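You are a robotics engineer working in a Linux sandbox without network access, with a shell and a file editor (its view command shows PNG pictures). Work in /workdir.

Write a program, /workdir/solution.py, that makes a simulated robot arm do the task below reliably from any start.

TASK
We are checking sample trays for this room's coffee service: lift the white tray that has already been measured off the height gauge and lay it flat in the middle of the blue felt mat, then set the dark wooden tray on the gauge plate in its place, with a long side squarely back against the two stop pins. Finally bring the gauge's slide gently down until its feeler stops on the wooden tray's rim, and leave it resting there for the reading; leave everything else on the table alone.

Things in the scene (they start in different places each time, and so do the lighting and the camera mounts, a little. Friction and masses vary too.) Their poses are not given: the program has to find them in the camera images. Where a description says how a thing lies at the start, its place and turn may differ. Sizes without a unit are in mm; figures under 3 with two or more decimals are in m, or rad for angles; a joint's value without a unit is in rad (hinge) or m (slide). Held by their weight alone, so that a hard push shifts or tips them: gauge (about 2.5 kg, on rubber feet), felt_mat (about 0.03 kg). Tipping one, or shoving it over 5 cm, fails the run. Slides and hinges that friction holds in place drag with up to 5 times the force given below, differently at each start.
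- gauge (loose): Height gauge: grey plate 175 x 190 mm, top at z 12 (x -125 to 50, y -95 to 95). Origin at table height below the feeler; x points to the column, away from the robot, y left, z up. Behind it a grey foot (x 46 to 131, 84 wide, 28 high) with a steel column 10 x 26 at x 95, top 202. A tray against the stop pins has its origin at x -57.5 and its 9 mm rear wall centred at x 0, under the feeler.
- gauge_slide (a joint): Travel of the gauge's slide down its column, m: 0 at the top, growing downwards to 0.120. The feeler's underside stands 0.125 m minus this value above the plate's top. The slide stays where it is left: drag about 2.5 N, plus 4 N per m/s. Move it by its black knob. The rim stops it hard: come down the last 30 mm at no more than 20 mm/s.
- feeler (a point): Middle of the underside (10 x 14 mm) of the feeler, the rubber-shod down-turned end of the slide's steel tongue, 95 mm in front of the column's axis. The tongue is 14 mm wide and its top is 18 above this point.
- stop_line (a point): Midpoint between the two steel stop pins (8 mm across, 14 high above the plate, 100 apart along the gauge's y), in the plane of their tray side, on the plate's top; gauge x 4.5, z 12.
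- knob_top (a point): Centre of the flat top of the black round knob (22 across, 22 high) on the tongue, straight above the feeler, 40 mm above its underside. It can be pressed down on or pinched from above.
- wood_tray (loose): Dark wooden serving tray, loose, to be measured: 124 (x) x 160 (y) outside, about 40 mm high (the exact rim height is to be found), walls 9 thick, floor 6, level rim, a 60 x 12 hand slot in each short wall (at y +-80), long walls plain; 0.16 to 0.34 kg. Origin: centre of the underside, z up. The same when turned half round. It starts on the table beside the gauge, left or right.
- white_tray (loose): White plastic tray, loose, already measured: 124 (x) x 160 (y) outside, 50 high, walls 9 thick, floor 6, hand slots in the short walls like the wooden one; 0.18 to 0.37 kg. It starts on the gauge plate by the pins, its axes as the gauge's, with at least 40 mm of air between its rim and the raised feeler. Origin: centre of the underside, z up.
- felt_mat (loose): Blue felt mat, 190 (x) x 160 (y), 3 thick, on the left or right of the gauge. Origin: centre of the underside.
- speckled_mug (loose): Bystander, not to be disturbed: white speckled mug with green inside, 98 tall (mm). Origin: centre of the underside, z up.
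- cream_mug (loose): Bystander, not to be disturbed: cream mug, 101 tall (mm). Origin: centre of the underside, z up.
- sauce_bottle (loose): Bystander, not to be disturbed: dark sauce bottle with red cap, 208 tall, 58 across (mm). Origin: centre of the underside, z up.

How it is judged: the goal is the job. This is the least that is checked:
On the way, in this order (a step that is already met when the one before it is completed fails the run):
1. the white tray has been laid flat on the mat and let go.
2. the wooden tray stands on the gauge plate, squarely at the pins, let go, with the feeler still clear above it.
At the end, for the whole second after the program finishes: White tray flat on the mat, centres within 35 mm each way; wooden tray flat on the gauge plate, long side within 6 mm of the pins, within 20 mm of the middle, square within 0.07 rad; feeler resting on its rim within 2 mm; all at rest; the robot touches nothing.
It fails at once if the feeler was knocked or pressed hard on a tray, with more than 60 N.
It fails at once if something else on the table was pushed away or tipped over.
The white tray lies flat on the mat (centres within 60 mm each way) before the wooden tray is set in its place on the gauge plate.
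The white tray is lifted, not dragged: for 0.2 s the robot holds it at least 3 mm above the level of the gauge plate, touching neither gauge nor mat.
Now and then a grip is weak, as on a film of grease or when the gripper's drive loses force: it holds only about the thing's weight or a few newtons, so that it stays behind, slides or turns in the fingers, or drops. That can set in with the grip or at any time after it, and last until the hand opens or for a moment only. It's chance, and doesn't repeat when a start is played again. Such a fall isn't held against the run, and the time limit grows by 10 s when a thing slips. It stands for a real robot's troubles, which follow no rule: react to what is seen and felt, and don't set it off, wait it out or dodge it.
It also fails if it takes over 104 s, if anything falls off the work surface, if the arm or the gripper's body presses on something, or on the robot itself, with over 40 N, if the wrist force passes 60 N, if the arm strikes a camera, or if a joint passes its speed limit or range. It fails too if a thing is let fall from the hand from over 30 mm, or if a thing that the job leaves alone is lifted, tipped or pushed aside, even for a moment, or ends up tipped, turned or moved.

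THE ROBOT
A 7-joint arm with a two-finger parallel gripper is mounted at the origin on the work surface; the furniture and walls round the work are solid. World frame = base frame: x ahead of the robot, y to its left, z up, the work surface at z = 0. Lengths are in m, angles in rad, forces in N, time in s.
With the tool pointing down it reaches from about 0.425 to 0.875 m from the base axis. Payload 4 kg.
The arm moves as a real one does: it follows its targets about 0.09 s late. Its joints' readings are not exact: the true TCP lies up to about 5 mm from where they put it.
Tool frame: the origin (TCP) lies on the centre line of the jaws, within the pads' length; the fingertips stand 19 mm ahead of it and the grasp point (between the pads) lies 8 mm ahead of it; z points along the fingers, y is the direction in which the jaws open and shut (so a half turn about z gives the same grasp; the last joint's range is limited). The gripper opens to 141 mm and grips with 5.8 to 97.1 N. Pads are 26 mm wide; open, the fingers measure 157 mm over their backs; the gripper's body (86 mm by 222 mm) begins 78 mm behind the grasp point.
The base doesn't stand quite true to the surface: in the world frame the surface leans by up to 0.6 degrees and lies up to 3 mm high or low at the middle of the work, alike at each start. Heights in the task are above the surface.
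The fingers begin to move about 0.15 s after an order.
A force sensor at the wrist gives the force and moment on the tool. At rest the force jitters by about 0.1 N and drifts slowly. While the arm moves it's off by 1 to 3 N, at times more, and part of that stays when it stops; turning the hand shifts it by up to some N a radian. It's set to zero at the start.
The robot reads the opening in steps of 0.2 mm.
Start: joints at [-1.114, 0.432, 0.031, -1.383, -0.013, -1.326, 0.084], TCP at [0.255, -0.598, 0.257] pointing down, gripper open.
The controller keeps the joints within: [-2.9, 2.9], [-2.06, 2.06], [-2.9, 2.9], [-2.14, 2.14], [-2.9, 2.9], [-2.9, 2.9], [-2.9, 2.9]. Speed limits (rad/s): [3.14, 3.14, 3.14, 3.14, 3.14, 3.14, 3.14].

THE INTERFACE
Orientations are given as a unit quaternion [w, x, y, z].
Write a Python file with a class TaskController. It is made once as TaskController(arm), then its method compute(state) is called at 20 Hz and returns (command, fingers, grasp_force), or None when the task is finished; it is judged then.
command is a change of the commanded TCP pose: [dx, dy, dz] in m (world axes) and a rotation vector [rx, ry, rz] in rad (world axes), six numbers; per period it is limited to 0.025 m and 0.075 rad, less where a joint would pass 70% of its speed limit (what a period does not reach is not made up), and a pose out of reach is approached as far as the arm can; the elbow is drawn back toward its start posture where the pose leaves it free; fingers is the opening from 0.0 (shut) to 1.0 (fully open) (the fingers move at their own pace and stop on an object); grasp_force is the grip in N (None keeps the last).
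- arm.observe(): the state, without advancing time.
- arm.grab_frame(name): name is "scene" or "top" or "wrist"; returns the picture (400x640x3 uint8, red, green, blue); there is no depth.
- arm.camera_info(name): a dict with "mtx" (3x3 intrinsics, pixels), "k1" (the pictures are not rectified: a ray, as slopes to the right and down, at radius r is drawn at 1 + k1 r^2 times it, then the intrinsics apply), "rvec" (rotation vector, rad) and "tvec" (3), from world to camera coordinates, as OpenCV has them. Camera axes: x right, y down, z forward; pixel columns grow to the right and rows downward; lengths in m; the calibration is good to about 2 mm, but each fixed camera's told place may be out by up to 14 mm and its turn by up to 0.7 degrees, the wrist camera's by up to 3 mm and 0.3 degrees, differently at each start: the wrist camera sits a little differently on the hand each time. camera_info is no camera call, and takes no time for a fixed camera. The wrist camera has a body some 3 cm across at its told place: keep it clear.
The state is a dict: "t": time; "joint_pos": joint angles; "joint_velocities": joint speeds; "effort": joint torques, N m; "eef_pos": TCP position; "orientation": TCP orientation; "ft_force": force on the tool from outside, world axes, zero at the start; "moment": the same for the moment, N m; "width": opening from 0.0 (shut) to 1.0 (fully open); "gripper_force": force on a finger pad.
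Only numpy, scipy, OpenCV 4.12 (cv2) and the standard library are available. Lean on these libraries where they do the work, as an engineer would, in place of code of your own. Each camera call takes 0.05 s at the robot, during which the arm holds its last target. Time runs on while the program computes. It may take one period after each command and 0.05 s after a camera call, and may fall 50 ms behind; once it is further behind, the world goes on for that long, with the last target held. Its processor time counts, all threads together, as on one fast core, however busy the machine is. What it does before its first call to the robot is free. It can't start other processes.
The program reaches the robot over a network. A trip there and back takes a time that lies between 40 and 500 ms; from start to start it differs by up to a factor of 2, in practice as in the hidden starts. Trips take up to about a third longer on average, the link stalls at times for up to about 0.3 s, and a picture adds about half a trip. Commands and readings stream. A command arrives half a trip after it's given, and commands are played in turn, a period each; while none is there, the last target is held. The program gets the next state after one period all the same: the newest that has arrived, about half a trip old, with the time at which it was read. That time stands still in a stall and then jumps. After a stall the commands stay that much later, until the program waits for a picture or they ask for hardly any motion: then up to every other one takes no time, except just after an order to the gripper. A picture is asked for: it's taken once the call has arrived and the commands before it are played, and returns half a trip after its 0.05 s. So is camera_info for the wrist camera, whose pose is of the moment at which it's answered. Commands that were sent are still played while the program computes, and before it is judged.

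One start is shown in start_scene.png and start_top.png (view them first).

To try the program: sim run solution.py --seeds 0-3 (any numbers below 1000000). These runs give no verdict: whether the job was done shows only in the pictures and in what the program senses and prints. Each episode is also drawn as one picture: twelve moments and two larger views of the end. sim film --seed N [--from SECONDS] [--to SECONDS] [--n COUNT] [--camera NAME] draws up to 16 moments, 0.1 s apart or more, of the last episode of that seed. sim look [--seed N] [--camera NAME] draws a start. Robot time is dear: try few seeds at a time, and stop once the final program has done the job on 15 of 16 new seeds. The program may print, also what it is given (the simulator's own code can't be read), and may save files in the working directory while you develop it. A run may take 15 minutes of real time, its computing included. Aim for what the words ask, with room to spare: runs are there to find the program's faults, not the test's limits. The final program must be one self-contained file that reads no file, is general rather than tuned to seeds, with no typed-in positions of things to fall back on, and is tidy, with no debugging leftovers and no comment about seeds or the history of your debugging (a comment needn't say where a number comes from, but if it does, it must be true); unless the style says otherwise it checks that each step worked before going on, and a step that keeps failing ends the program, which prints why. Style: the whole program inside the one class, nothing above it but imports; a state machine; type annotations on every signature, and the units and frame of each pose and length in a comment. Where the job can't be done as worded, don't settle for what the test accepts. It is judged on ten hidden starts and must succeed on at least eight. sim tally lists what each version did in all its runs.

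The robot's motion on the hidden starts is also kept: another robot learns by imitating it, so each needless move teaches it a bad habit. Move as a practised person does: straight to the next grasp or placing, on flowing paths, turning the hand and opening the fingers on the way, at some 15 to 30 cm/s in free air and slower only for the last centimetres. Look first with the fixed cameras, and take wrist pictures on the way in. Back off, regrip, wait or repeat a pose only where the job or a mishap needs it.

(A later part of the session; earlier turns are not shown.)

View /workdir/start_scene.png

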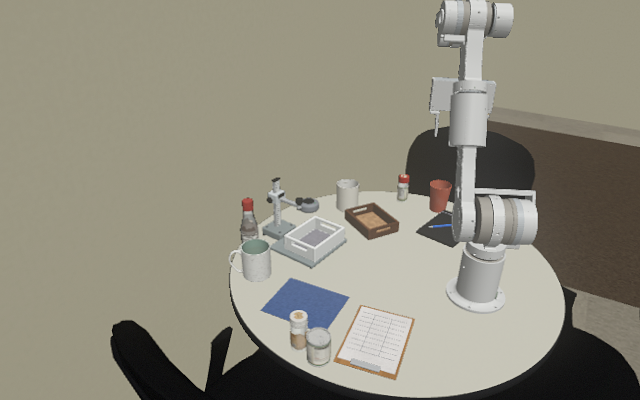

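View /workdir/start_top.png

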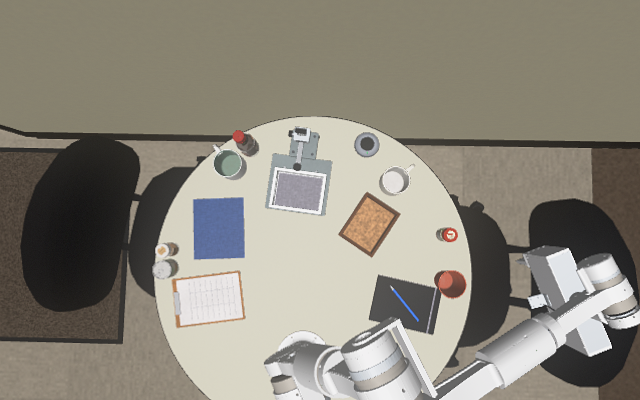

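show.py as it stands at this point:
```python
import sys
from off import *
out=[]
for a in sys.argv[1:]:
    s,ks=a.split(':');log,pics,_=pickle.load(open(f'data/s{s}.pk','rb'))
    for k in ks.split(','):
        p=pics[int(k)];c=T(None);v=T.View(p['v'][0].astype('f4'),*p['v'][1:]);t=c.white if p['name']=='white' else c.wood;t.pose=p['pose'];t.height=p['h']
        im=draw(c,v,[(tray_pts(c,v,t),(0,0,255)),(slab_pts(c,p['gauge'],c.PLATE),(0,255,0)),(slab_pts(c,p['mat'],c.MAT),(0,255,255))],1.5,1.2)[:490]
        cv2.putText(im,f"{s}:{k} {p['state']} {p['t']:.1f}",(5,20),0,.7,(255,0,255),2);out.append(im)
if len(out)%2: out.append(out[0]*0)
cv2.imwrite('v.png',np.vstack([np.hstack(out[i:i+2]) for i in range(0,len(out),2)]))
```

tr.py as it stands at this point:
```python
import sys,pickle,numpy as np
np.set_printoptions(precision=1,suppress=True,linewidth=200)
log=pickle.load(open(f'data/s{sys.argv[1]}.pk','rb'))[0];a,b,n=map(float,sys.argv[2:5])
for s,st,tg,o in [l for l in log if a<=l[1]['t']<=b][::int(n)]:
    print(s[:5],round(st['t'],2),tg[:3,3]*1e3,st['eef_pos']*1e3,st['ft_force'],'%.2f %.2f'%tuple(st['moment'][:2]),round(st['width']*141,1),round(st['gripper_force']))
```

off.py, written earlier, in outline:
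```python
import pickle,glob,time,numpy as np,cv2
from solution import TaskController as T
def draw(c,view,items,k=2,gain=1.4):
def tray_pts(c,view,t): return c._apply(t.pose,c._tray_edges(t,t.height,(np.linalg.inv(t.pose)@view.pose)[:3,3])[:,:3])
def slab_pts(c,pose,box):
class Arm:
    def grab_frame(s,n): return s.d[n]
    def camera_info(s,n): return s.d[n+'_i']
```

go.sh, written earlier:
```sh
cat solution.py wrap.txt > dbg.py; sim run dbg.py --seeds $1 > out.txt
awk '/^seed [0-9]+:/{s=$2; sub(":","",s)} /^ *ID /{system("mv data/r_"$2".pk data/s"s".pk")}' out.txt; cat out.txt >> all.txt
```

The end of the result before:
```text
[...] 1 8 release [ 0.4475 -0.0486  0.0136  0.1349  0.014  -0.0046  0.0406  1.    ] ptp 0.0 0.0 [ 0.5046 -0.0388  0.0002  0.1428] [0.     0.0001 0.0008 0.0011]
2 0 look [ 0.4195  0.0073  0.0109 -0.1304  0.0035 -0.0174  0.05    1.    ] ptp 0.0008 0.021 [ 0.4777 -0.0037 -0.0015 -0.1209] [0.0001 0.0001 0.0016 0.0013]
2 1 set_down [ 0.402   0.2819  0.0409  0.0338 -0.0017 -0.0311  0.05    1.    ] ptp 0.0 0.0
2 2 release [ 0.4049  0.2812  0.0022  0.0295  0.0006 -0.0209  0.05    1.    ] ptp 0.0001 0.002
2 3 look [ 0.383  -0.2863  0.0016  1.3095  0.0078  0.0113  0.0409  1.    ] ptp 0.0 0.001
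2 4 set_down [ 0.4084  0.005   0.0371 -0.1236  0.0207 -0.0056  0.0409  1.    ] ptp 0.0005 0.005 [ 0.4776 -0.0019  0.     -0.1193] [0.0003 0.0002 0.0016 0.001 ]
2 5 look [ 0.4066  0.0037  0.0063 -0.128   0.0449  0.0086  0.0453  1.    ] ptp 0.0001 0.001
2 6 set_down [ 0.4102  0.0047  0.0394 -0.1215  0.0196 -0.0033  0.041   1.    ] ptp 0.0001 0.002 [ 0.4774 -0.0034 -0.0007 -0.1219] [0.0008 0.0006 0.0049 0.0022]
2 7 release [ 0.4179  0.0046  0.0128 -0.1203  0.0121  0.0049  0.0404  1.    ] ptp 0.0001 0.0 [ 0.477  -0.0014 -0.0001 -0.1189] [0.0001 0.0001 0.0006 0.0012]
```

```bash
cd /workdir; python3 show.py 0:1 1:1 2:0,2; sh go.sh 3-8; egrep -v 'printed|ID|drawn|rel \[' out.txt | sed 's/(forces.*limit)//'
```

View /workdir/v.png

```text
seed 3: ran (34.86 s, 0.45 s of it while the program computed)
  peaks : {'wrist_N': 21.12, 'joint_speed': 0.27}
      loc look True share [1.] d [-0.0002  0.0094  0.0015  0.0158  0.      0.    ] 0.05 lagerr [-0.0002 -0.      0.0004]
      gauge [0.4788 0.0696 0.0009 0.0283] bottles [[0.6681 0.1625 0.1995]] lag 0.41
    4.7 grasp [-0.0033  0.0755  0.049 ] lean 0.06 tray [0.4198 0.0677 0.0135 0.0158 0.     0.    ]
      loc set_down True share [0.5 1. ] d [0.0007 0.0015 0.0006 0.0007 0.0025 0.0214] 0.05 lagerr [-0.0005  0.0006  0.0002]
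      loc release True share [1.] d [ 0.0002  0.0001 -0.001   0.0011 -0.0009  0.0019] 0.05 lagerr [-0.0007  0.0007  0.    ]
      place moved [ 0.0005  0.0002 -0.0001  0.0014] ERR [-0.0001  0.0002  0.0023  0.0009  0.      0.    ]
      loc look True share [0.98] d [-0.0016 -0.0016  0.0025 -0.0087  0.      0.    ] 0.0402 lagerr [-0.0003  0.0008 -0.0004]
    15.1 grasp [-0.0178 -0.0755  0.0442] lean 0.18 tray [ 0.415  -0.2894  0.0041 -0.8655  0.      0.    ]
      loc set_down True share [1.] d [ 0.0012 -0.0003  0.0007 -0.0053  0.0021 -0.0133] 0.0402 lagerr [-0.0006 -0.0007  0.0005]
      loc release True share [1.] d [-0.0015 -0.0001 -0.0006  0.0033 -0.0048  0.0008] 0.0402 lagerr [0.0006 0.001  0.0005]
      place moved [-0.0016  0.0022 -0.0002  0.0052] ERR [-0.0003 -0.0013  0.0012  0.0039  0.      0.    ]
    The feeler rests on the rim, seen to be 40.2 mm high.
seed 4: ran (36.55 s, 0.86 s of it while the program computed)
  peaks : {'wrist_N': 39.9, 'joint_speed': 0.25}
      loc look True share [0.86 0.78 0.9  0.86 0.87 0.9  0.86 0.86 0.9  0.86 0.88] d [ 0.0098 -0.0124 -0.003   0.004   0.      0.    ] 0.05 lagerr [-0.002  -0.0038  0.0002]
      gauge [ 0.5424 -0.0145 -0.0062 -0.1286] bottles [[0.652  0.1748 0.195 ]] lag 0.34
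    3.8 grasp [ 0.     -0.0755  0.049 ] lean -0.0 tray [ 0.4835 -0.0085  0.009  -0.1388  0.      0.    ]
      loc set_down True share [0.92 0.92 0.62 0.83 0.85 0.85 0.92 0.92 0.88 0.91 0.93] d [ 0.0003 -0.0006  0.0026  0.0057  0.0016 -0.0251] 0.05 lagerr [-0.0006  0.0008  0.0003]
      loc release True share [0.56 0.98] d [-0.0006  0.0002 -0.0017  0.0005 -0.0031  0.0018] 0.05 lagerr [0.0001 0.0007 0.0002]
      place moved [ 0.     -0.0001  0.0003 -0.0003] ERR [-0.0014  0.0008  0.0033  0.0016  0.      0.    ]
      loc look True share [0.99] d [-0.0006  0.0069 -0.0012 -0.0073  0.      0.    ] 0.0401 lagerr [-0.0001 -0.0002  0.0003]
    13.6 grasp [ 0.     -0.0755  0.0391] lean -0.0 tray [ 0.4014  0.2838 -0.0042  0.6353  0.      0.    ]
      loc set_down True share [0.98] d [ 0.0023 -0.0003  0.0013  0.0023  0.0033 -0.0135] 0.0401 lagerr [-0.0005  0.0007  0.0002]
      loc release True share [0.98] d [ 0.0001  0.0005 -0.0005  0.0041 -0.0047  0.0032] 0.0401 lagerr [-0.0001  0.0005  0.0003]
      place moved [ 0.0002 -0.0002  0.     -0.0003] ERR [-0.004   0.0014  0.0049  0.0065  0.      0.    ]
    The wooden tray is not quite in its place: taking it again.
      loc look True share [0.99] d [ 0.0007 -0.0027 -0.0012 -0.0085  0.      0.    ] 0.0401 lagerr [-0.001  -0.0002  0.0001]
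    21.6 grasp [ 0.     -0.0755  0.0391] lean -0.0 tray [ 0.4804 -0.0031  0.0101 -0.1164  0.      0.    ]
      loc set_down True share [0.99] d [-0.0002 -0.0007  0.0004  0.0037  0.0055 -0.0247] 0.0401 lagerr [-0.0007 -0.0003  0.0006]
      loc release True share [0.98] d [ 0.      0.0005 -0.0009  0.0001 -0.0039  0.0049] 0.0401 lagerr [-0.0014  0.0008  0.0002]
      place moved [-0.0046 -0.0042 -0.      0.0041] ERR [ 0.0013  0.0052  0.005  -0.0011  0.      0.    ]
    The feeler rests on the rim, seen to be 40.1 mm high.
seed 5: ran (34.84 s, 0.74 s of it while the program computed)
  peaks : {'wrist_N': 35.76, 'joint_speed': 0.51}
      loc look True share [1.] d [ 0.0018 -0.0092  0.0006 -0.0069  0.      0.    ] 0.05 lagerr [-0.0025 -0.0041  0.0001]
      gauge [ 0.5597 -0.0564 -0.0052 -0.0694] bottles [[0.6378 0.1295 0.1986]] lag 0.4
    3.7 grasp [ 0.     -0.0755  0.049 ] lean -0.0 tray [ 0.5004 -0.0548  0.0126 -0.0783  0.      0.    ]
    The grip on the white tray failed: taking it again.
      loc look True share [1.] d [ 0.0016  0.      0.0067 -0.0106  0.      0.    ] 0.05 lagerr [0.0004 0.0033 0.0003]
    8.4 grasp [ 0.     -0.0755  0.049 ] lean -0.0 tray [ 0.5008 -0.0378  0.0117 -0.0919  0.      0.    ]
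      loc set_down True share [0.93 0.93 0.64 0.87 0.88 0.93 0.93 0.89 0.93 0.93 0.93] d [-0.0002 -0.0018 -0.0006  0.0002  0.006  -0.0317] 0.05 lagerr [-0.0003 -0.      0.0005]
      loc release True share [0.53 0.97] d [ 0.0003  0.0003 -0.0015 -0.0018 -0.0014  0.0017] 0.05 lagerr [-0.0007  0.0008  0.0001]
      place moved [-0.0004  0.002  -0.0014  0.0046] ERR [ 0.0003 -0.0012  0.0026 -0.0058  0.      0.    ]
      loc look True share [0.99] d [0.0046 0.0034 0.0006 0.0072 0.     0.    ] 0.04 lagerr [-0.0011  0.0015  0.0005]
    18.6 grasp [ 0.     -0.0755  0.0408] lean -0.0 tray [ 0.3936 -0.2607  0.0012  1.7208  0.      0.    ]
      loc set_down True share [0.97] d [-0.0014 -0.0008 -0.0002 -0.0001  0.0031 -0.0084] 0.04 lagerr [-0.0009 -0.0006  0.0001]
      loc release True share [0.99] d [ 0.0003  0.0013 -0.0034 -0.0034 -0.0063  0.0048] 0.04 lagerr [-0.0006  0.0007 -0.0005]
      place moved [0.0003 0.0029 0.0031 0.0052] ERR [-0.0033 -0.0012 -0.0012 -0.0024  0.      0.    ]
    The feeler rests on the rim, seen to be 40.0 mm high.
seed 6: ran (32.87 s, 0.37 s of it while the program computed)
  peaks : {'wrist_N': 23.27, 'joint_speed': 0.22}
      loc look True share [1.] d [-0.0021 -0.0016  0.0027 -0.04    0.      0.    ] 0.05 lagerr [-0.0007 -0.0018  0.0005]
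      gauge [ 0.5421 -0.0424 -0.0006 -0.0355] bottles [[0.6426 0.1822 0.2007]] lag 0.34
    4.1 grasp [0.     0.0755 0.049 ] lean -0.0 tray [ 0.4842 -0.0373  0.0147 -0.04    0.      0.    ]
      loc set_down True share [0.39 1.  ] d [0.0025 0.0007 0.0012 0.0006 0.0003 0.022 ] 0.05 lagerr [-0.0001  0.0008  0.0004]
      loc release True share [1.] d [ 0.0007  0.001  -0.0008 -0.0008 -0.0004  0.0009] 0.05 lagerr [-0.0004  0.0009 -0.0001]
      place moved [0.0014 0.0017 0.     0.0011] ERR [-0.0001  0.0005  0.0022 -0.0004  0.      0.    ]
      loc look True share [0.99] d [-0.0063  0.0037  0.0027  0.0309  0.      0.    ] 0.0404 lagerr [-0.0003  0.0008 -0.0003]
    14.7 grasp [ 0.     -0.0755  0.0394] lean -0.0 tray [ 0.4308 -0.3674  0.0053 -0.9687  0.      0.    ]
      loc set_down True share [1.] d [ 0.0012 -0.0011  0.0015  0.0009 -0.007  -0.0112] 0.0404 lagerr [-0.0018 -0.0018  0.0005]
      loc release True share [1.] d [-0.0003 -0.0001 -0.0001  0.0007 -0.0042  0.0022] 0.0404 lagerr [-0.0003  0.0009  0.0001]
      place moved [-0.0001  0.0032  0.0021  0.0089] ERR [-0.0016 -0.0026  0.0017 -0.0076  0.      0.    ]
    The feeler rests on the rim, seen to be 40.4 mm high.
seed 7: ran (32.62 s, 0.51 s of it while the program computed)
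  peaks : {'wrist_N': 18.76, 'joint_speed': 0.58}
      loc look True share [1.] d [-0.0086 -0.0009  0.0013 -0.0005  0.      0.    ] 0.05 lagerr [-0.0028 -0.0015 -0.0003]
      gauge [ 0.5033 -0.0686 -0.0019 -0.0806] bottles [[0.663  0.1559 0.1993]] lag 0.38
    3.6 grasp [ 0.     -0.0755  0.049 ] lean -0.0 tray [ 0.4449 -0.0586  0.0133 -0.0719  0.      0.    ]
      loc set_down True share [0.49 1.  ] d [ 0.0038 -0.0003  0.001   0.0042  0.0006 -0.0344] 0.05 lagerr [-0.0004  0.0007  0.0004]
      loc release True share [1.] d [-0.0006  0.0003 -0.0015  0.0009 -0.0025  0.0018] 0.05 lagerr [0.0001 0.0006 0.0004]
      place moved [0.0002 0.0006 0.0004 0.0015] ERR [-0.0015 -0.0003  0.0033 -0.0007  0.      0.    ]
      loc look True share [0.97] d [-0.0031  0.0097 -0.0019  0.0195  0.      0.    ] 0.0399 lagerr [-0.0011  0.0002  0.0003]
    13.1 grasp [-0.0033  0.0755  0.0389] lean 0.06 tray [ 0.4139  0.1728 -0.0005 -1.8369  0.      0.    ]
      loc set_down True share [1.] d [ 0.0016  0.0013  0.      0.0036 -0.0085  0.0124] 0.0399 lagerr [-0.0007  0.0033  0.0005]
      loc release True share [0.99] d [-0.0019 -0.0002  0.0001 -0.0049 -0.0047  0.0023] 0.0399 lagerr [0.0009 0.001  0.0006]
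      place moved [-0.002  -0.0009  0.0004  0.0005] ERR [ 0.      0.0013  0.0016 -0.005   0.      0.    ]
    The feeler rests on the rim, seen to be 39.9 mm high.
seed 8: ran (54.89 s, 0.81 s of it while the program computed)
  peaks : {'wrist_N': 41.69, 'joint_speed': 0.47}
      loc look True share [1.] d [-0.0008  0.0035  0.0023  0.0127  0.      0.    ] 0.05 lagerr [-0.0002 -0.0003  0.0003]
      gauge [ 0.5102 -0.0131  0.001   0.0893] bottles [[0.6213 0.1353 0.2003]] lag 0.39
    4.3 grasp [-0.0033  0.0755  0.049 ] lean 0.06 tray [ 0.4534 -0.018   0.0143  0.0841  0.      0.    ]
      loc set_down True share [1.] d [ 0.001   0.0023  0.0002 -0.0026  0.0004  0.0187] 0.05 lagerr [-0.0003  0.0007  0.0003]
      loc release True share [0.99] d [ 0.0004 -0.0002 -0.0006  0.0002 -0.0026  0.0025] 0.05 lagerr [-0.0005  0.0009  0.0001]
      place moved [-0.0003  0.0011  0.      0.0028] ERR [-0.0002 -0.0011  0.0016 -0.0009  0.      0.    ]
      loc look True share [0.98] d [ 0.0024  0.0018 -0.0001 -0.0336  0.      0.    ] 0.0401 lagerr [-0.001   0.0004  0.0004]
    14.3 grasp [ 0.     -0.0755  0.0398] lean -0.0 tray [ 0.4296 -0.2361  0.0022  1.5372  0.      0.    ]
      loc set_down True share [1.] d [-0.0005  0.0005  0.0005 -0.0007  0.0067 -0.0184] 0.0401 lagerr [-0.001  -0.0013  0.0001]
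      loc release True share [1.] d [ 0.0001 -0.0002 -0.0013  0.0004 -0.0057  0.0017] 0.0401 lagerr [-0.0005  0.0007  0.0002]
      place moved [ 0.0005  0.003  -0.0001  0.0052] ERR [-0.0037 -0.0026  0.0034 -0.0016  0.      0.    ]
    The wooden tray is not quite in its place: taking it again.
      loc look True share [1.] d [ 0.0002 -0.0039 -0.0009 -0.0089  0.      0.    ] 0.0401 lagerr [-0.0013 -0.001   0.0002]
    23.4 grasp [ 0.     -0.0755  0.0391] lean -0.0 tray [ 0.4488 -0.0207  0.0134  0.0763  0.      0.    ]
      loc set_down True share [1.] d [ 0.0006  0.0001 -0.0003 -0.0009  0.0067 -0.028 ] 0.0401 lagerr [-0.0006 -0.0001  0.0006]
      loc release True share [1.] d [ 0.     -0.0007  0.0001  0.002  -0.0065  0.0026] 0.0401 lagerr [-0.0004  0.0008  0.0002]
      place moved [ 0.0098  0.0113 -0.0004 -0.0029] ERR [-0.013  -0.0128  0.0049  0.006   0.      0.    ]
    The wooden tray is not quite in its place: taking it again.
      loc look True share [1.] d [ 0.0004 -0.0034 -0.001  -0.0143  0.      0.    ] 0.0401 lagerr [-0.001  -0.0002  0.0001]
    31.2 grasp [ 0.     -0.0755  0.0391] lean -0.0 tray [ 0.4405 -0.03    0.0144  0.0764  0.      0.    ]
      loc set_down True share [1.] d [ 0.0005  0.0002 -0.0013  0.0004  0.0066 -0.0256] 0.0401 lagerr [-0.0007 -0.0008  0.0006]
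      loc release True share [1.] d [ 0.0001  0.0001 -0.0007 -0.0014 -0.0051  0.0035] 0.0401 lagerr [-0.0014  0.0009  0.0002]
      place moved [0.0009 0.0023 0.0015 0.0007] ERR [-0.0036 -0.0027  0.0036  0.0023  0.      0.    ]
    The wooden tray is not quite in its place: taking it again.
      loc look True share [1.] d [ 0.0005 -0.0026 -0.0004 -0.0044  0.      0.    ] 0.0401 lagerr [-0.001  -0.0001  0.0001]
    38.9 grasp [ 0.     -0.0755  0.0391] lean -0.0 tray [ 0.4489 -0.0196  0.0134  0.0855  0.      0.    ]
      loc set_down True share [1.] d [ 0.0003  0.0001 -0.0003 -0.0005  0.0072 -0.0282] 0.0401 lagerr [-0.0004  0.0014  0.0006]
      loc release True share [1.] d [ 0.0001  0.0008 -0.0012  0.0035 -0.0065  0.0028] 0.0401 lagerr [-0.0008  0.0008  0.0002]
      place moved [ 0.0094  0.0103  0.0001 -0.0043] ERR [-0.0127 -0.0107  0.0038  0.0095  0.      0.    ]
    The wooden tray is not quite in its place: taking it again.
      loc look True share [1.] d [ 0.0003 -0.0034 -0.0006 -0.0079  0.      0.    ] 0.0401 lagerr [-0.001  -0.0002  0.0001]
    46.7 grasp [ 0.     -0.0755  0.0391] lean -0.0 tray [ 0.4404 -0.0278  0.0135  0.086   0.      0.    ]
      loc set_down True share [1.] d [ 0.0004  0.0001 -0.0003 -0.0006  0.0074 -0.0266] 0.0401 lagerr [-0.0006 -0.0006  0.0006]
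      loc release True share [1.] d [ 0.0003  0.0012 -0.0009  0.0055 -0.007   0.0026] 0.0401 lagerr [-0.0006  0.0008  0.0001]
      place moved [ 0.0099  0.0097  0.0001 -0.0056] ERR [-0.0131 -0.0097  0.0037  0.0126  0.      0.    ]
    The wooden tray is not quite in its place: taking it again.
    Stopped in state 'approach': the wooden tray is not in place after 5 tries
6 run
```

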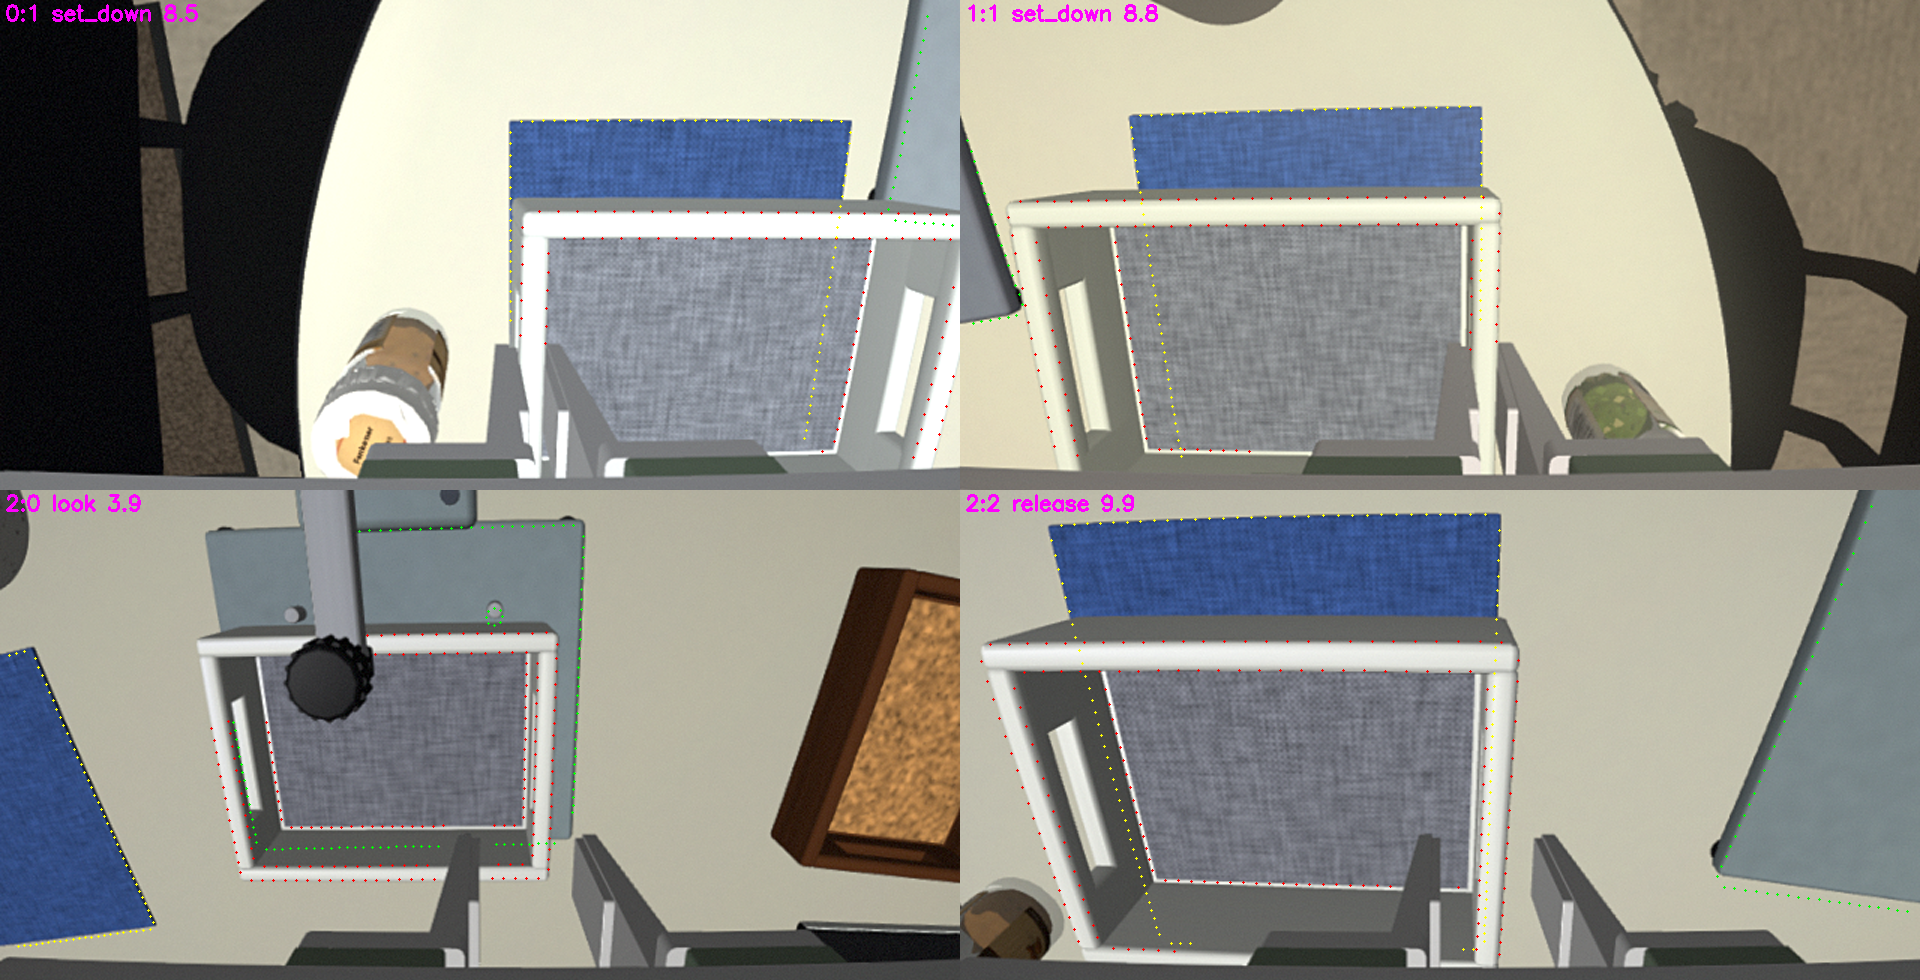

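```bash
cd /workdir; python3 show.py 8:4,5,7,8 4:0,5 5:1,6; python3 tr.py 8 18.8 21.6 3;python3 tr.py 5 5 8 3
```

View /workdir/v.png

```text
set_d 19.28 [451.8 -94.1  77.6] [450.7 -95.5  78. ] [ 2.   0.6 -2.9] -0.20 -0.01 8.5 80
set_d 19.43 [452.2 -94.   74.5] [450.8 -95.4  78. ] [ 2.   0.4 -2.7] -0.19 -0.01 8.5 80
set_d 19.58 [453.3 -93.8  66.5] [450.8 -95.5  78.1] [ 1.8  0.4 -3. ] -0.20 -0.00 8.5 80
set_d 19.73 [454.9 -93.6  57.3] [451.1 -96.1  77.8] [ 1.8  0.5 -2.7] -0.23 -0.01 8.5 80
set_d 19.88 [455.8 -93.5  52.7] [452.4 -95.4  73.8] [ 1.9  0.4 -2. ] -0.21 -0.02 8.5 80
set_d 20.03 [455.9 -93.5  52. ] [453.6 -93.9  63.7] [ 1.8  0.7 -2.7] -0.24 -0.02 8.5 80
set_d 20.18 [456.5 -93.5  52. ] [454.7 -93.1  55.4] [ 2.5  0.  -3.1] -0.26 -0.03 8.5 80
set_d 20.33 [457.2 -93.4  52. ] [455.1 -92.9  53.8] [ 2.8  0.6 14.8] -0.06 0.06 8.5 80
set_d 20.48 [457.8 -93.4  52. ] [455.1 -92.9  53.8] [ 2.5  0.4 14.5] -0.13 0.08 8.5 80
set_d 20.63 [456.4 -93.5  51.7] [455.1 -93.   53.7] [-0.4  1.2 18.8] 0.05 0.77 8.5 80
set_d 20.78 [456.4 -93.5  51.1] [455.1 -92.9  53.7] [-1.6  1.5 20.1] 0.12 1.00 8.5 80
set_d 20.93 [456.4 -93.5  50.5] [455.1 -92.9  53.7] [-2.2  1.8 21.2] 0.16 1.10 8.5 80
set_d 21.08 [456.4 -93.5  49.9] [455.1 -92.9  53.7] [-2.3  1.6 20.9] 0.13 1.09 8.5 80
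set_d 21.23 [456.4 -93.5  49.3] [455.2 -93.   53.8] [-2.2  1.6 21.6] 0.17 1.10 8.5 80
relea 21.38 [456.4 -93.5  50.7] [455.2 -93.   53.7] [-2.9  2.2 25.9] 0.30 1.22 8.5 80
relea 21.53 [456.4 -93.5  50.7] [455.3 -92.9  53.6] [-4.1  2.  30.4] 0.27 1.46 8.5 80
grasp 5.02 [ 494.5 -130.1   66.1] [ 494.2 -122.6  125.1] [-0.1  0.9  0.6] 0.08 -0.00 36.0 0
grasp 5.17 [ 494.5 -130.1   61.7] [ 498.3 -131.1   98.6] [ 0.1 -1.8  0.1] -0.14 -0.00 36.0 0
grasp 5.33 [ 494.5 -130.1   61.6] [ 495.5 -132.3   75.1] [-0.1 -1.  -1. ] -0.08 0.04 36.0 0
grasp 5.47 [ 494.5 -130.1   61.6] [ 496.4 -128.    64. ] [-0.2 -0.8 -1.1] -0.06 -0.00 36.0 0
grasp 5.62 [ 494.5 -130.1   61.6] [ 495.9 -127.    62.3] [-0.2 -1.1 -0.3] -0.04 -0.01 36.0 0
grasp 5.77 [ 494.5 -130.1   61.6] [ 494.1 -128.2   61.8] [-0.3 -0.8  0.1] -0.05 -0.00 28.3 0
carry 5.92 [ 494.5 -130.1   61.7] [ 492.2 -130.1   61.2] [-0.6 -0.4  1.2] 0.04 -0.01 8.5 80
carry 6.07 [ 494.5 -129.7   66.1] [ 492.1 -131.    61.2] [-0.5 -1.1 -0.4] -0.08 0.02 8.5 80
carry 6.22 [ 494.4 -120.2   79.7] [ 492.7 -130.3   61.3] [-0.6 -1.  -1. ] -0.11 0.05 8.9 11
carry 6.37 [494.  -93.9  86.6] [ 493.9 -129.6   62.3] [-0.3 -0.9 -1.2] -0.13 0.02 8.9 11
carry 6.53 [491.9 -64.7  87. ] [ 493.9 -126.7   69.9] [-0.2 -2.3 -1.9] -0.26 0.02 8.9 11
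recov 6.67 [488.1 -45.5  87. ] [ 493.3 -112.8   83.3] [ 0.2 -2.5  1.3] -0.24 0.03 5.1 0
recov 6.82 [488.1 -45.5  87. ] [497.5 -80.4  88.6] [-0.4 -0.1  1.1] 0.03 0.02 0.4 0
recov 6.97 [488.1 -45.5  87. ] [492.3 -47.1  88.7] [-0.6  1.5 -0.6] 0.16 0.03 0.4 0
recov 7.12 [488.1 -45.5  87. ] [489.1 -40.8  88.2] [-0.6 -0.7  0.1] -0.02 0.00 0.4 0
appro 7.28 [488.1 -45.5  87.1] [488.4 -43.7  88.2] [-0.5 -1.2  0.3] -0.06 0.02 16.0 0
appro 7.42 [488.1 -45.5  92.9] [487.6 -47.3  88.4] [-0.7 -0.9 -0. ] -0.03 0.00 33.4 0
appro 7.57 [488.1 -45.5 115.4] [487.  -46.2  88.3] [-0.4 -0.8  0.1] -0.03 -0.01 36.0 0
appro 7.72 [485.8 -60.9 143. ] [486.2 -45.3  88.3] [-0.5 -1.  -0.9] -0.05 0.01 36.0 0
appro 7.88 [480.9 -93.2 144.2] [485.5 -44.9  99.4] [-0.5 -1.3 -1.4] -0.04 0.02 36.0 0
```

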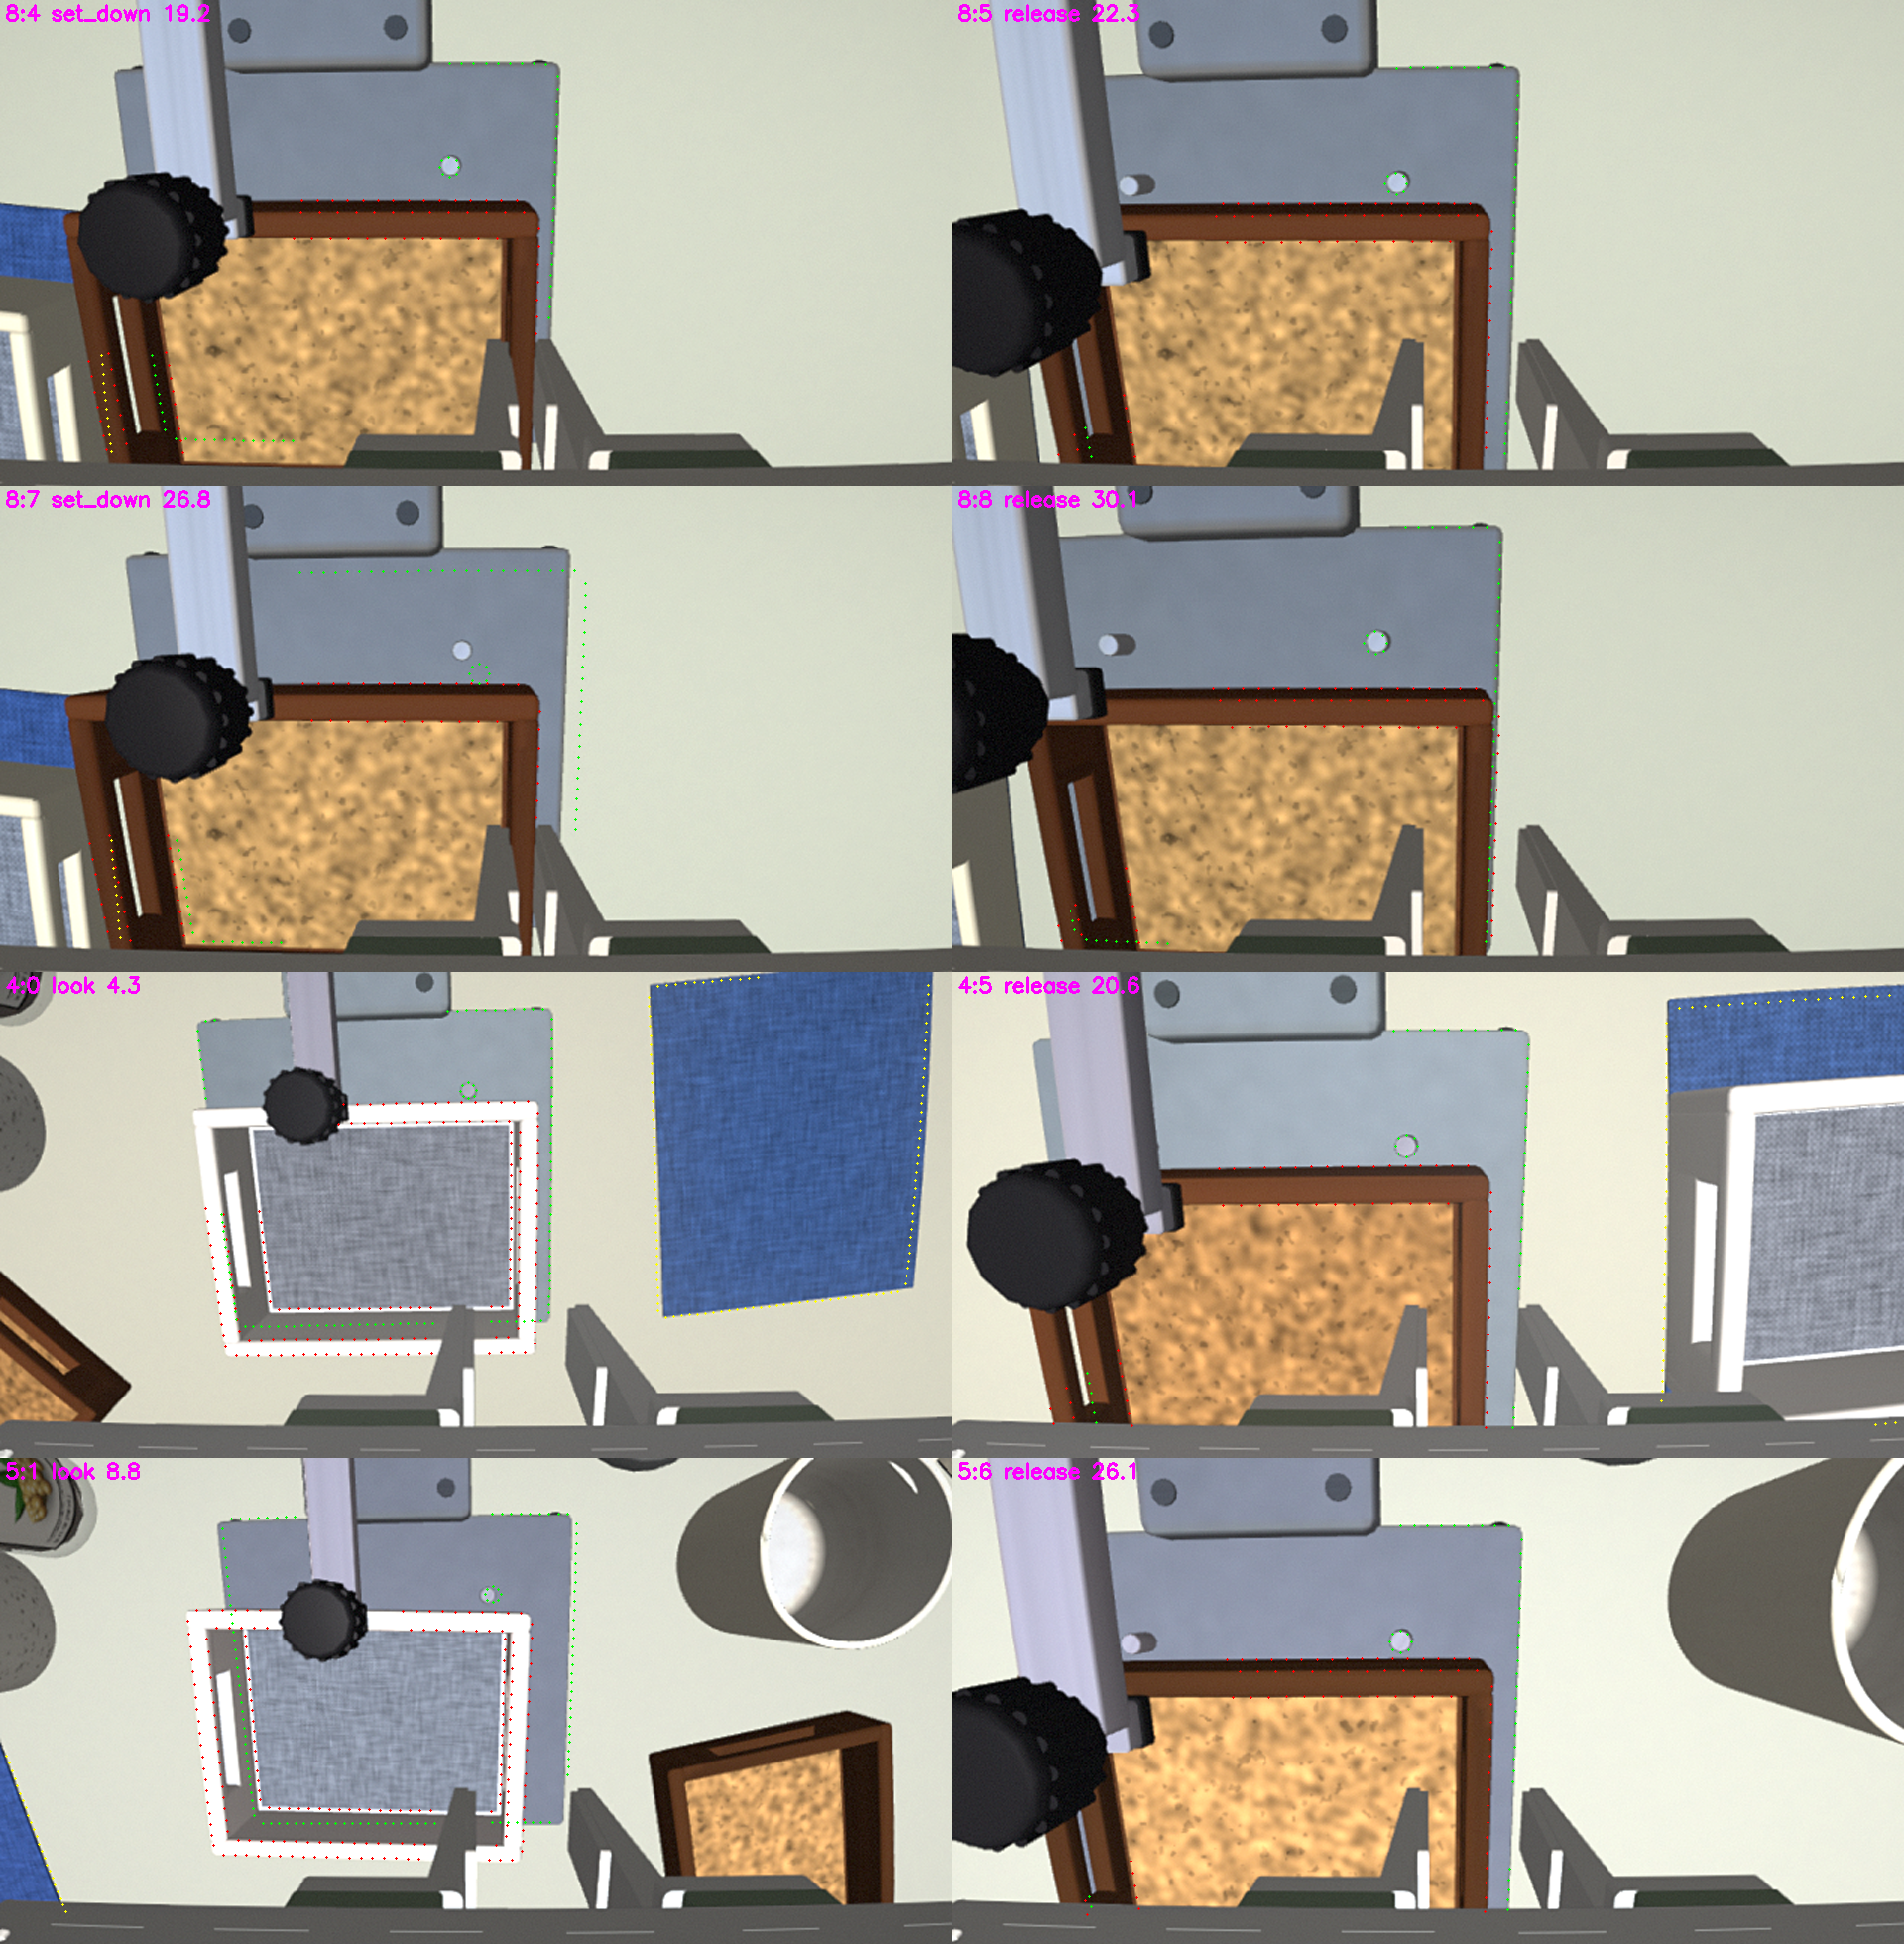

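```bash
cd /workdir; python3 - <<'E'
from off import *
np.set_printoptions(precision=1)
for s in range(9):
    log,pics,_=pickle.load(open(f'data/s{s}.pk','rb'))
    g=lambda n,st:[p for p in pics if p['name']==n and p['state']==st][0]
    w=g('white','set_down');k=max(i for i in range(1,len(log)) if log[i][0]=='carry' and log[i-1][0]!='carry' and log[i][1]['t']<w['t'])
    grip=np.linalg.inv(w['pose'])@w['tcp']
    V=np.array([l[1]['joint_velocities'] for l in log]);Q=np.array([l[1]['joint_pos'] for l in log]);i=abs(V).max(1).argmax()
    print(s,'plate: look,inhand,woodrel',np.array([pics[0]['pose'][2,3],log[k+3][1]['eef_pos'][2]-grip[2,3],g('wooden','release')['pose'][2,3]])*1e3,'mat: reg,fit,rel',np.array([pics[0]['mat'][2,3]+.003,w['mat'][2,3]+.003,g('white','release')['pose'][2,3]])*1e3,'y',round(w['mat'][1,3],2),abs(V).max(0),log[i][0],round(log[i][1]['t'],1),'q4 %.3f q3 %.2f %.2f'%(Q[:,3].min(),Q[:,2].min(),Q[:,2].max()))
log=pickle.load(open('data/s7.pk','rb'))[0];V=np.array([l[1]['joint_velocities'] for l in log]);i=abs(V).max(1).argmax()
for l in log[i-8:i+8]: print(l[1]['t'],l[1]['joint_velocities'])
E
```

```text
0 plate: look,inhand,woodrel [12.3 14.8 12.8] mat: reg,fit,rel [3.3 1.4 3.4] y 0.27 [0.6 0.4 0.3 0.6 0.2 0.6 0.6] approach 13.3 q4 -2.106 q3 -0.41 0.35
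1 plate: look,inhand,woodrel [10.2 14.7 13.6] mat: reg,fit,rel [1.2 3.2 6.5] y -0.3 [0.9 0.4 0.3 0.6 0.1 0.6 0.4] approach 13.8 q4 -2.127 q3 -0.32 0.26
2 plate: look,inhand,woodrel [11.  15.6 12.6] mat: reg,fit,rel [ 2.  -0.7  2.3] y 0.28 [0.5 0.4 0.2 0.6 0.3 0.6 1.1] approach 12.4 q4 -2.109 q3 -0.37 0.26
3 plate: look,inhand,woodrel [13.5 15.6 13.7] mat: reg,fit,rel [4.5 1.6 3.9] y 0.27 [0.8 0.4 0.3 0.6 0.2 0.5 0.4] approach 3.6 q4 -2.123 q3 -0.51 0.21
4 plate: look,inhand,woodrel [ 9.  13.1 11.3] mat: reg,fit,rel [-0.  -0.1  3.5] y -0.24 [0.5 0.4 0.3 0.6 0.2 0.7 0.7] grasp 14.6 q4 -2.062 q3 -0.25 0.26
5 plate: look,inhand,woodrel [12.6 14.   9.2] mat: reg,fit,rel [ 3.6 -0.1  1.1] y 0.28 [0.6 0.4 0.3 0.5 0.1 0.6 1.6] approach 17.2 q4 -2.096 q3 -0.39 0.26
6 plate: look,inhand,woodrel [14.7 17.1 15.1] mat: reg,fit,rel [5.7 3.2 5.5] y 0.25 [0.7 0.4 0.3 0.6 0.2 0.6 0.4] approach 14.3 q4 -2.072 q3 -0.56 0.32
7 plate: look,inhand,woodrel [13.3 16.6 14.7] mat: reg,fit,rel [4.3 3.8 7.5] y -0.27 [0.7 0.3 0.3 0.6 0.2 0.6 1.8] approach 11.9 q4 -2.102 q3 -0.11 0.24
8 plate: look,inhand,woodrel [14.3 15.6 14.3] mat: reg,fit,rel [5.3 2.8 4.5] y 0.19 [0.8 0.4 0.3 0.6 0.3 0.6 1.5] approach 13.4 q4 -2.122 q3 -0.40 0.23
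11.3667 [ 0.6 -0.2 -0.  -0.2 -0.   0.   1.4]
11.3667 [ 0.6 -0.2 -0.  -0.2 -0.   0.   1.4]
11.6417 [ 0.2 -0.  -0.  -0.1 -0.   0.1  0.4]
11.6833 [-0.  -0.  -0.  -0.  -0.   0.   0.2]
11.7333 [-0.  -0.  -0.  -0.  -0.   0.   0.1]
11.7917 [-0.  -0.   0.  -0.  -0.   0.1  0.1]
11.8333 [ 0.3 -0.1 -0.3 -0.1 -0.1  0.   0.9]
11.8833 [ 0.5 -0.1  0.  -0.1  0.  -0.   1.2]
11.925 [ 0.5 -0.1  0.2 -0.2 -0.   0.   1.8]
11.925 [ 0.5 -0.1  0.2 -0.2 -0.   0.   1.8]
12.0417 [ 0.6 -0.1  0.1 -0.1  0.   0.   1.6]
12.0833 [ 0.6 -0.1  0.1 -0.1  0.   0.   1.6]
12.1333 [ 0.5 -0.1  0.1 -0.1  0.   0.   1.6]
12.1917 [ 0.5 -0.1  0.1 -0.1 -0.   0.   1.6]
12.2417 [ 0.5 -0.   0.1 -0.   0.   0.   1.6]
12.2917 [ 0.5 -0.   0.1 -0.   0.   0.   1.6]
```

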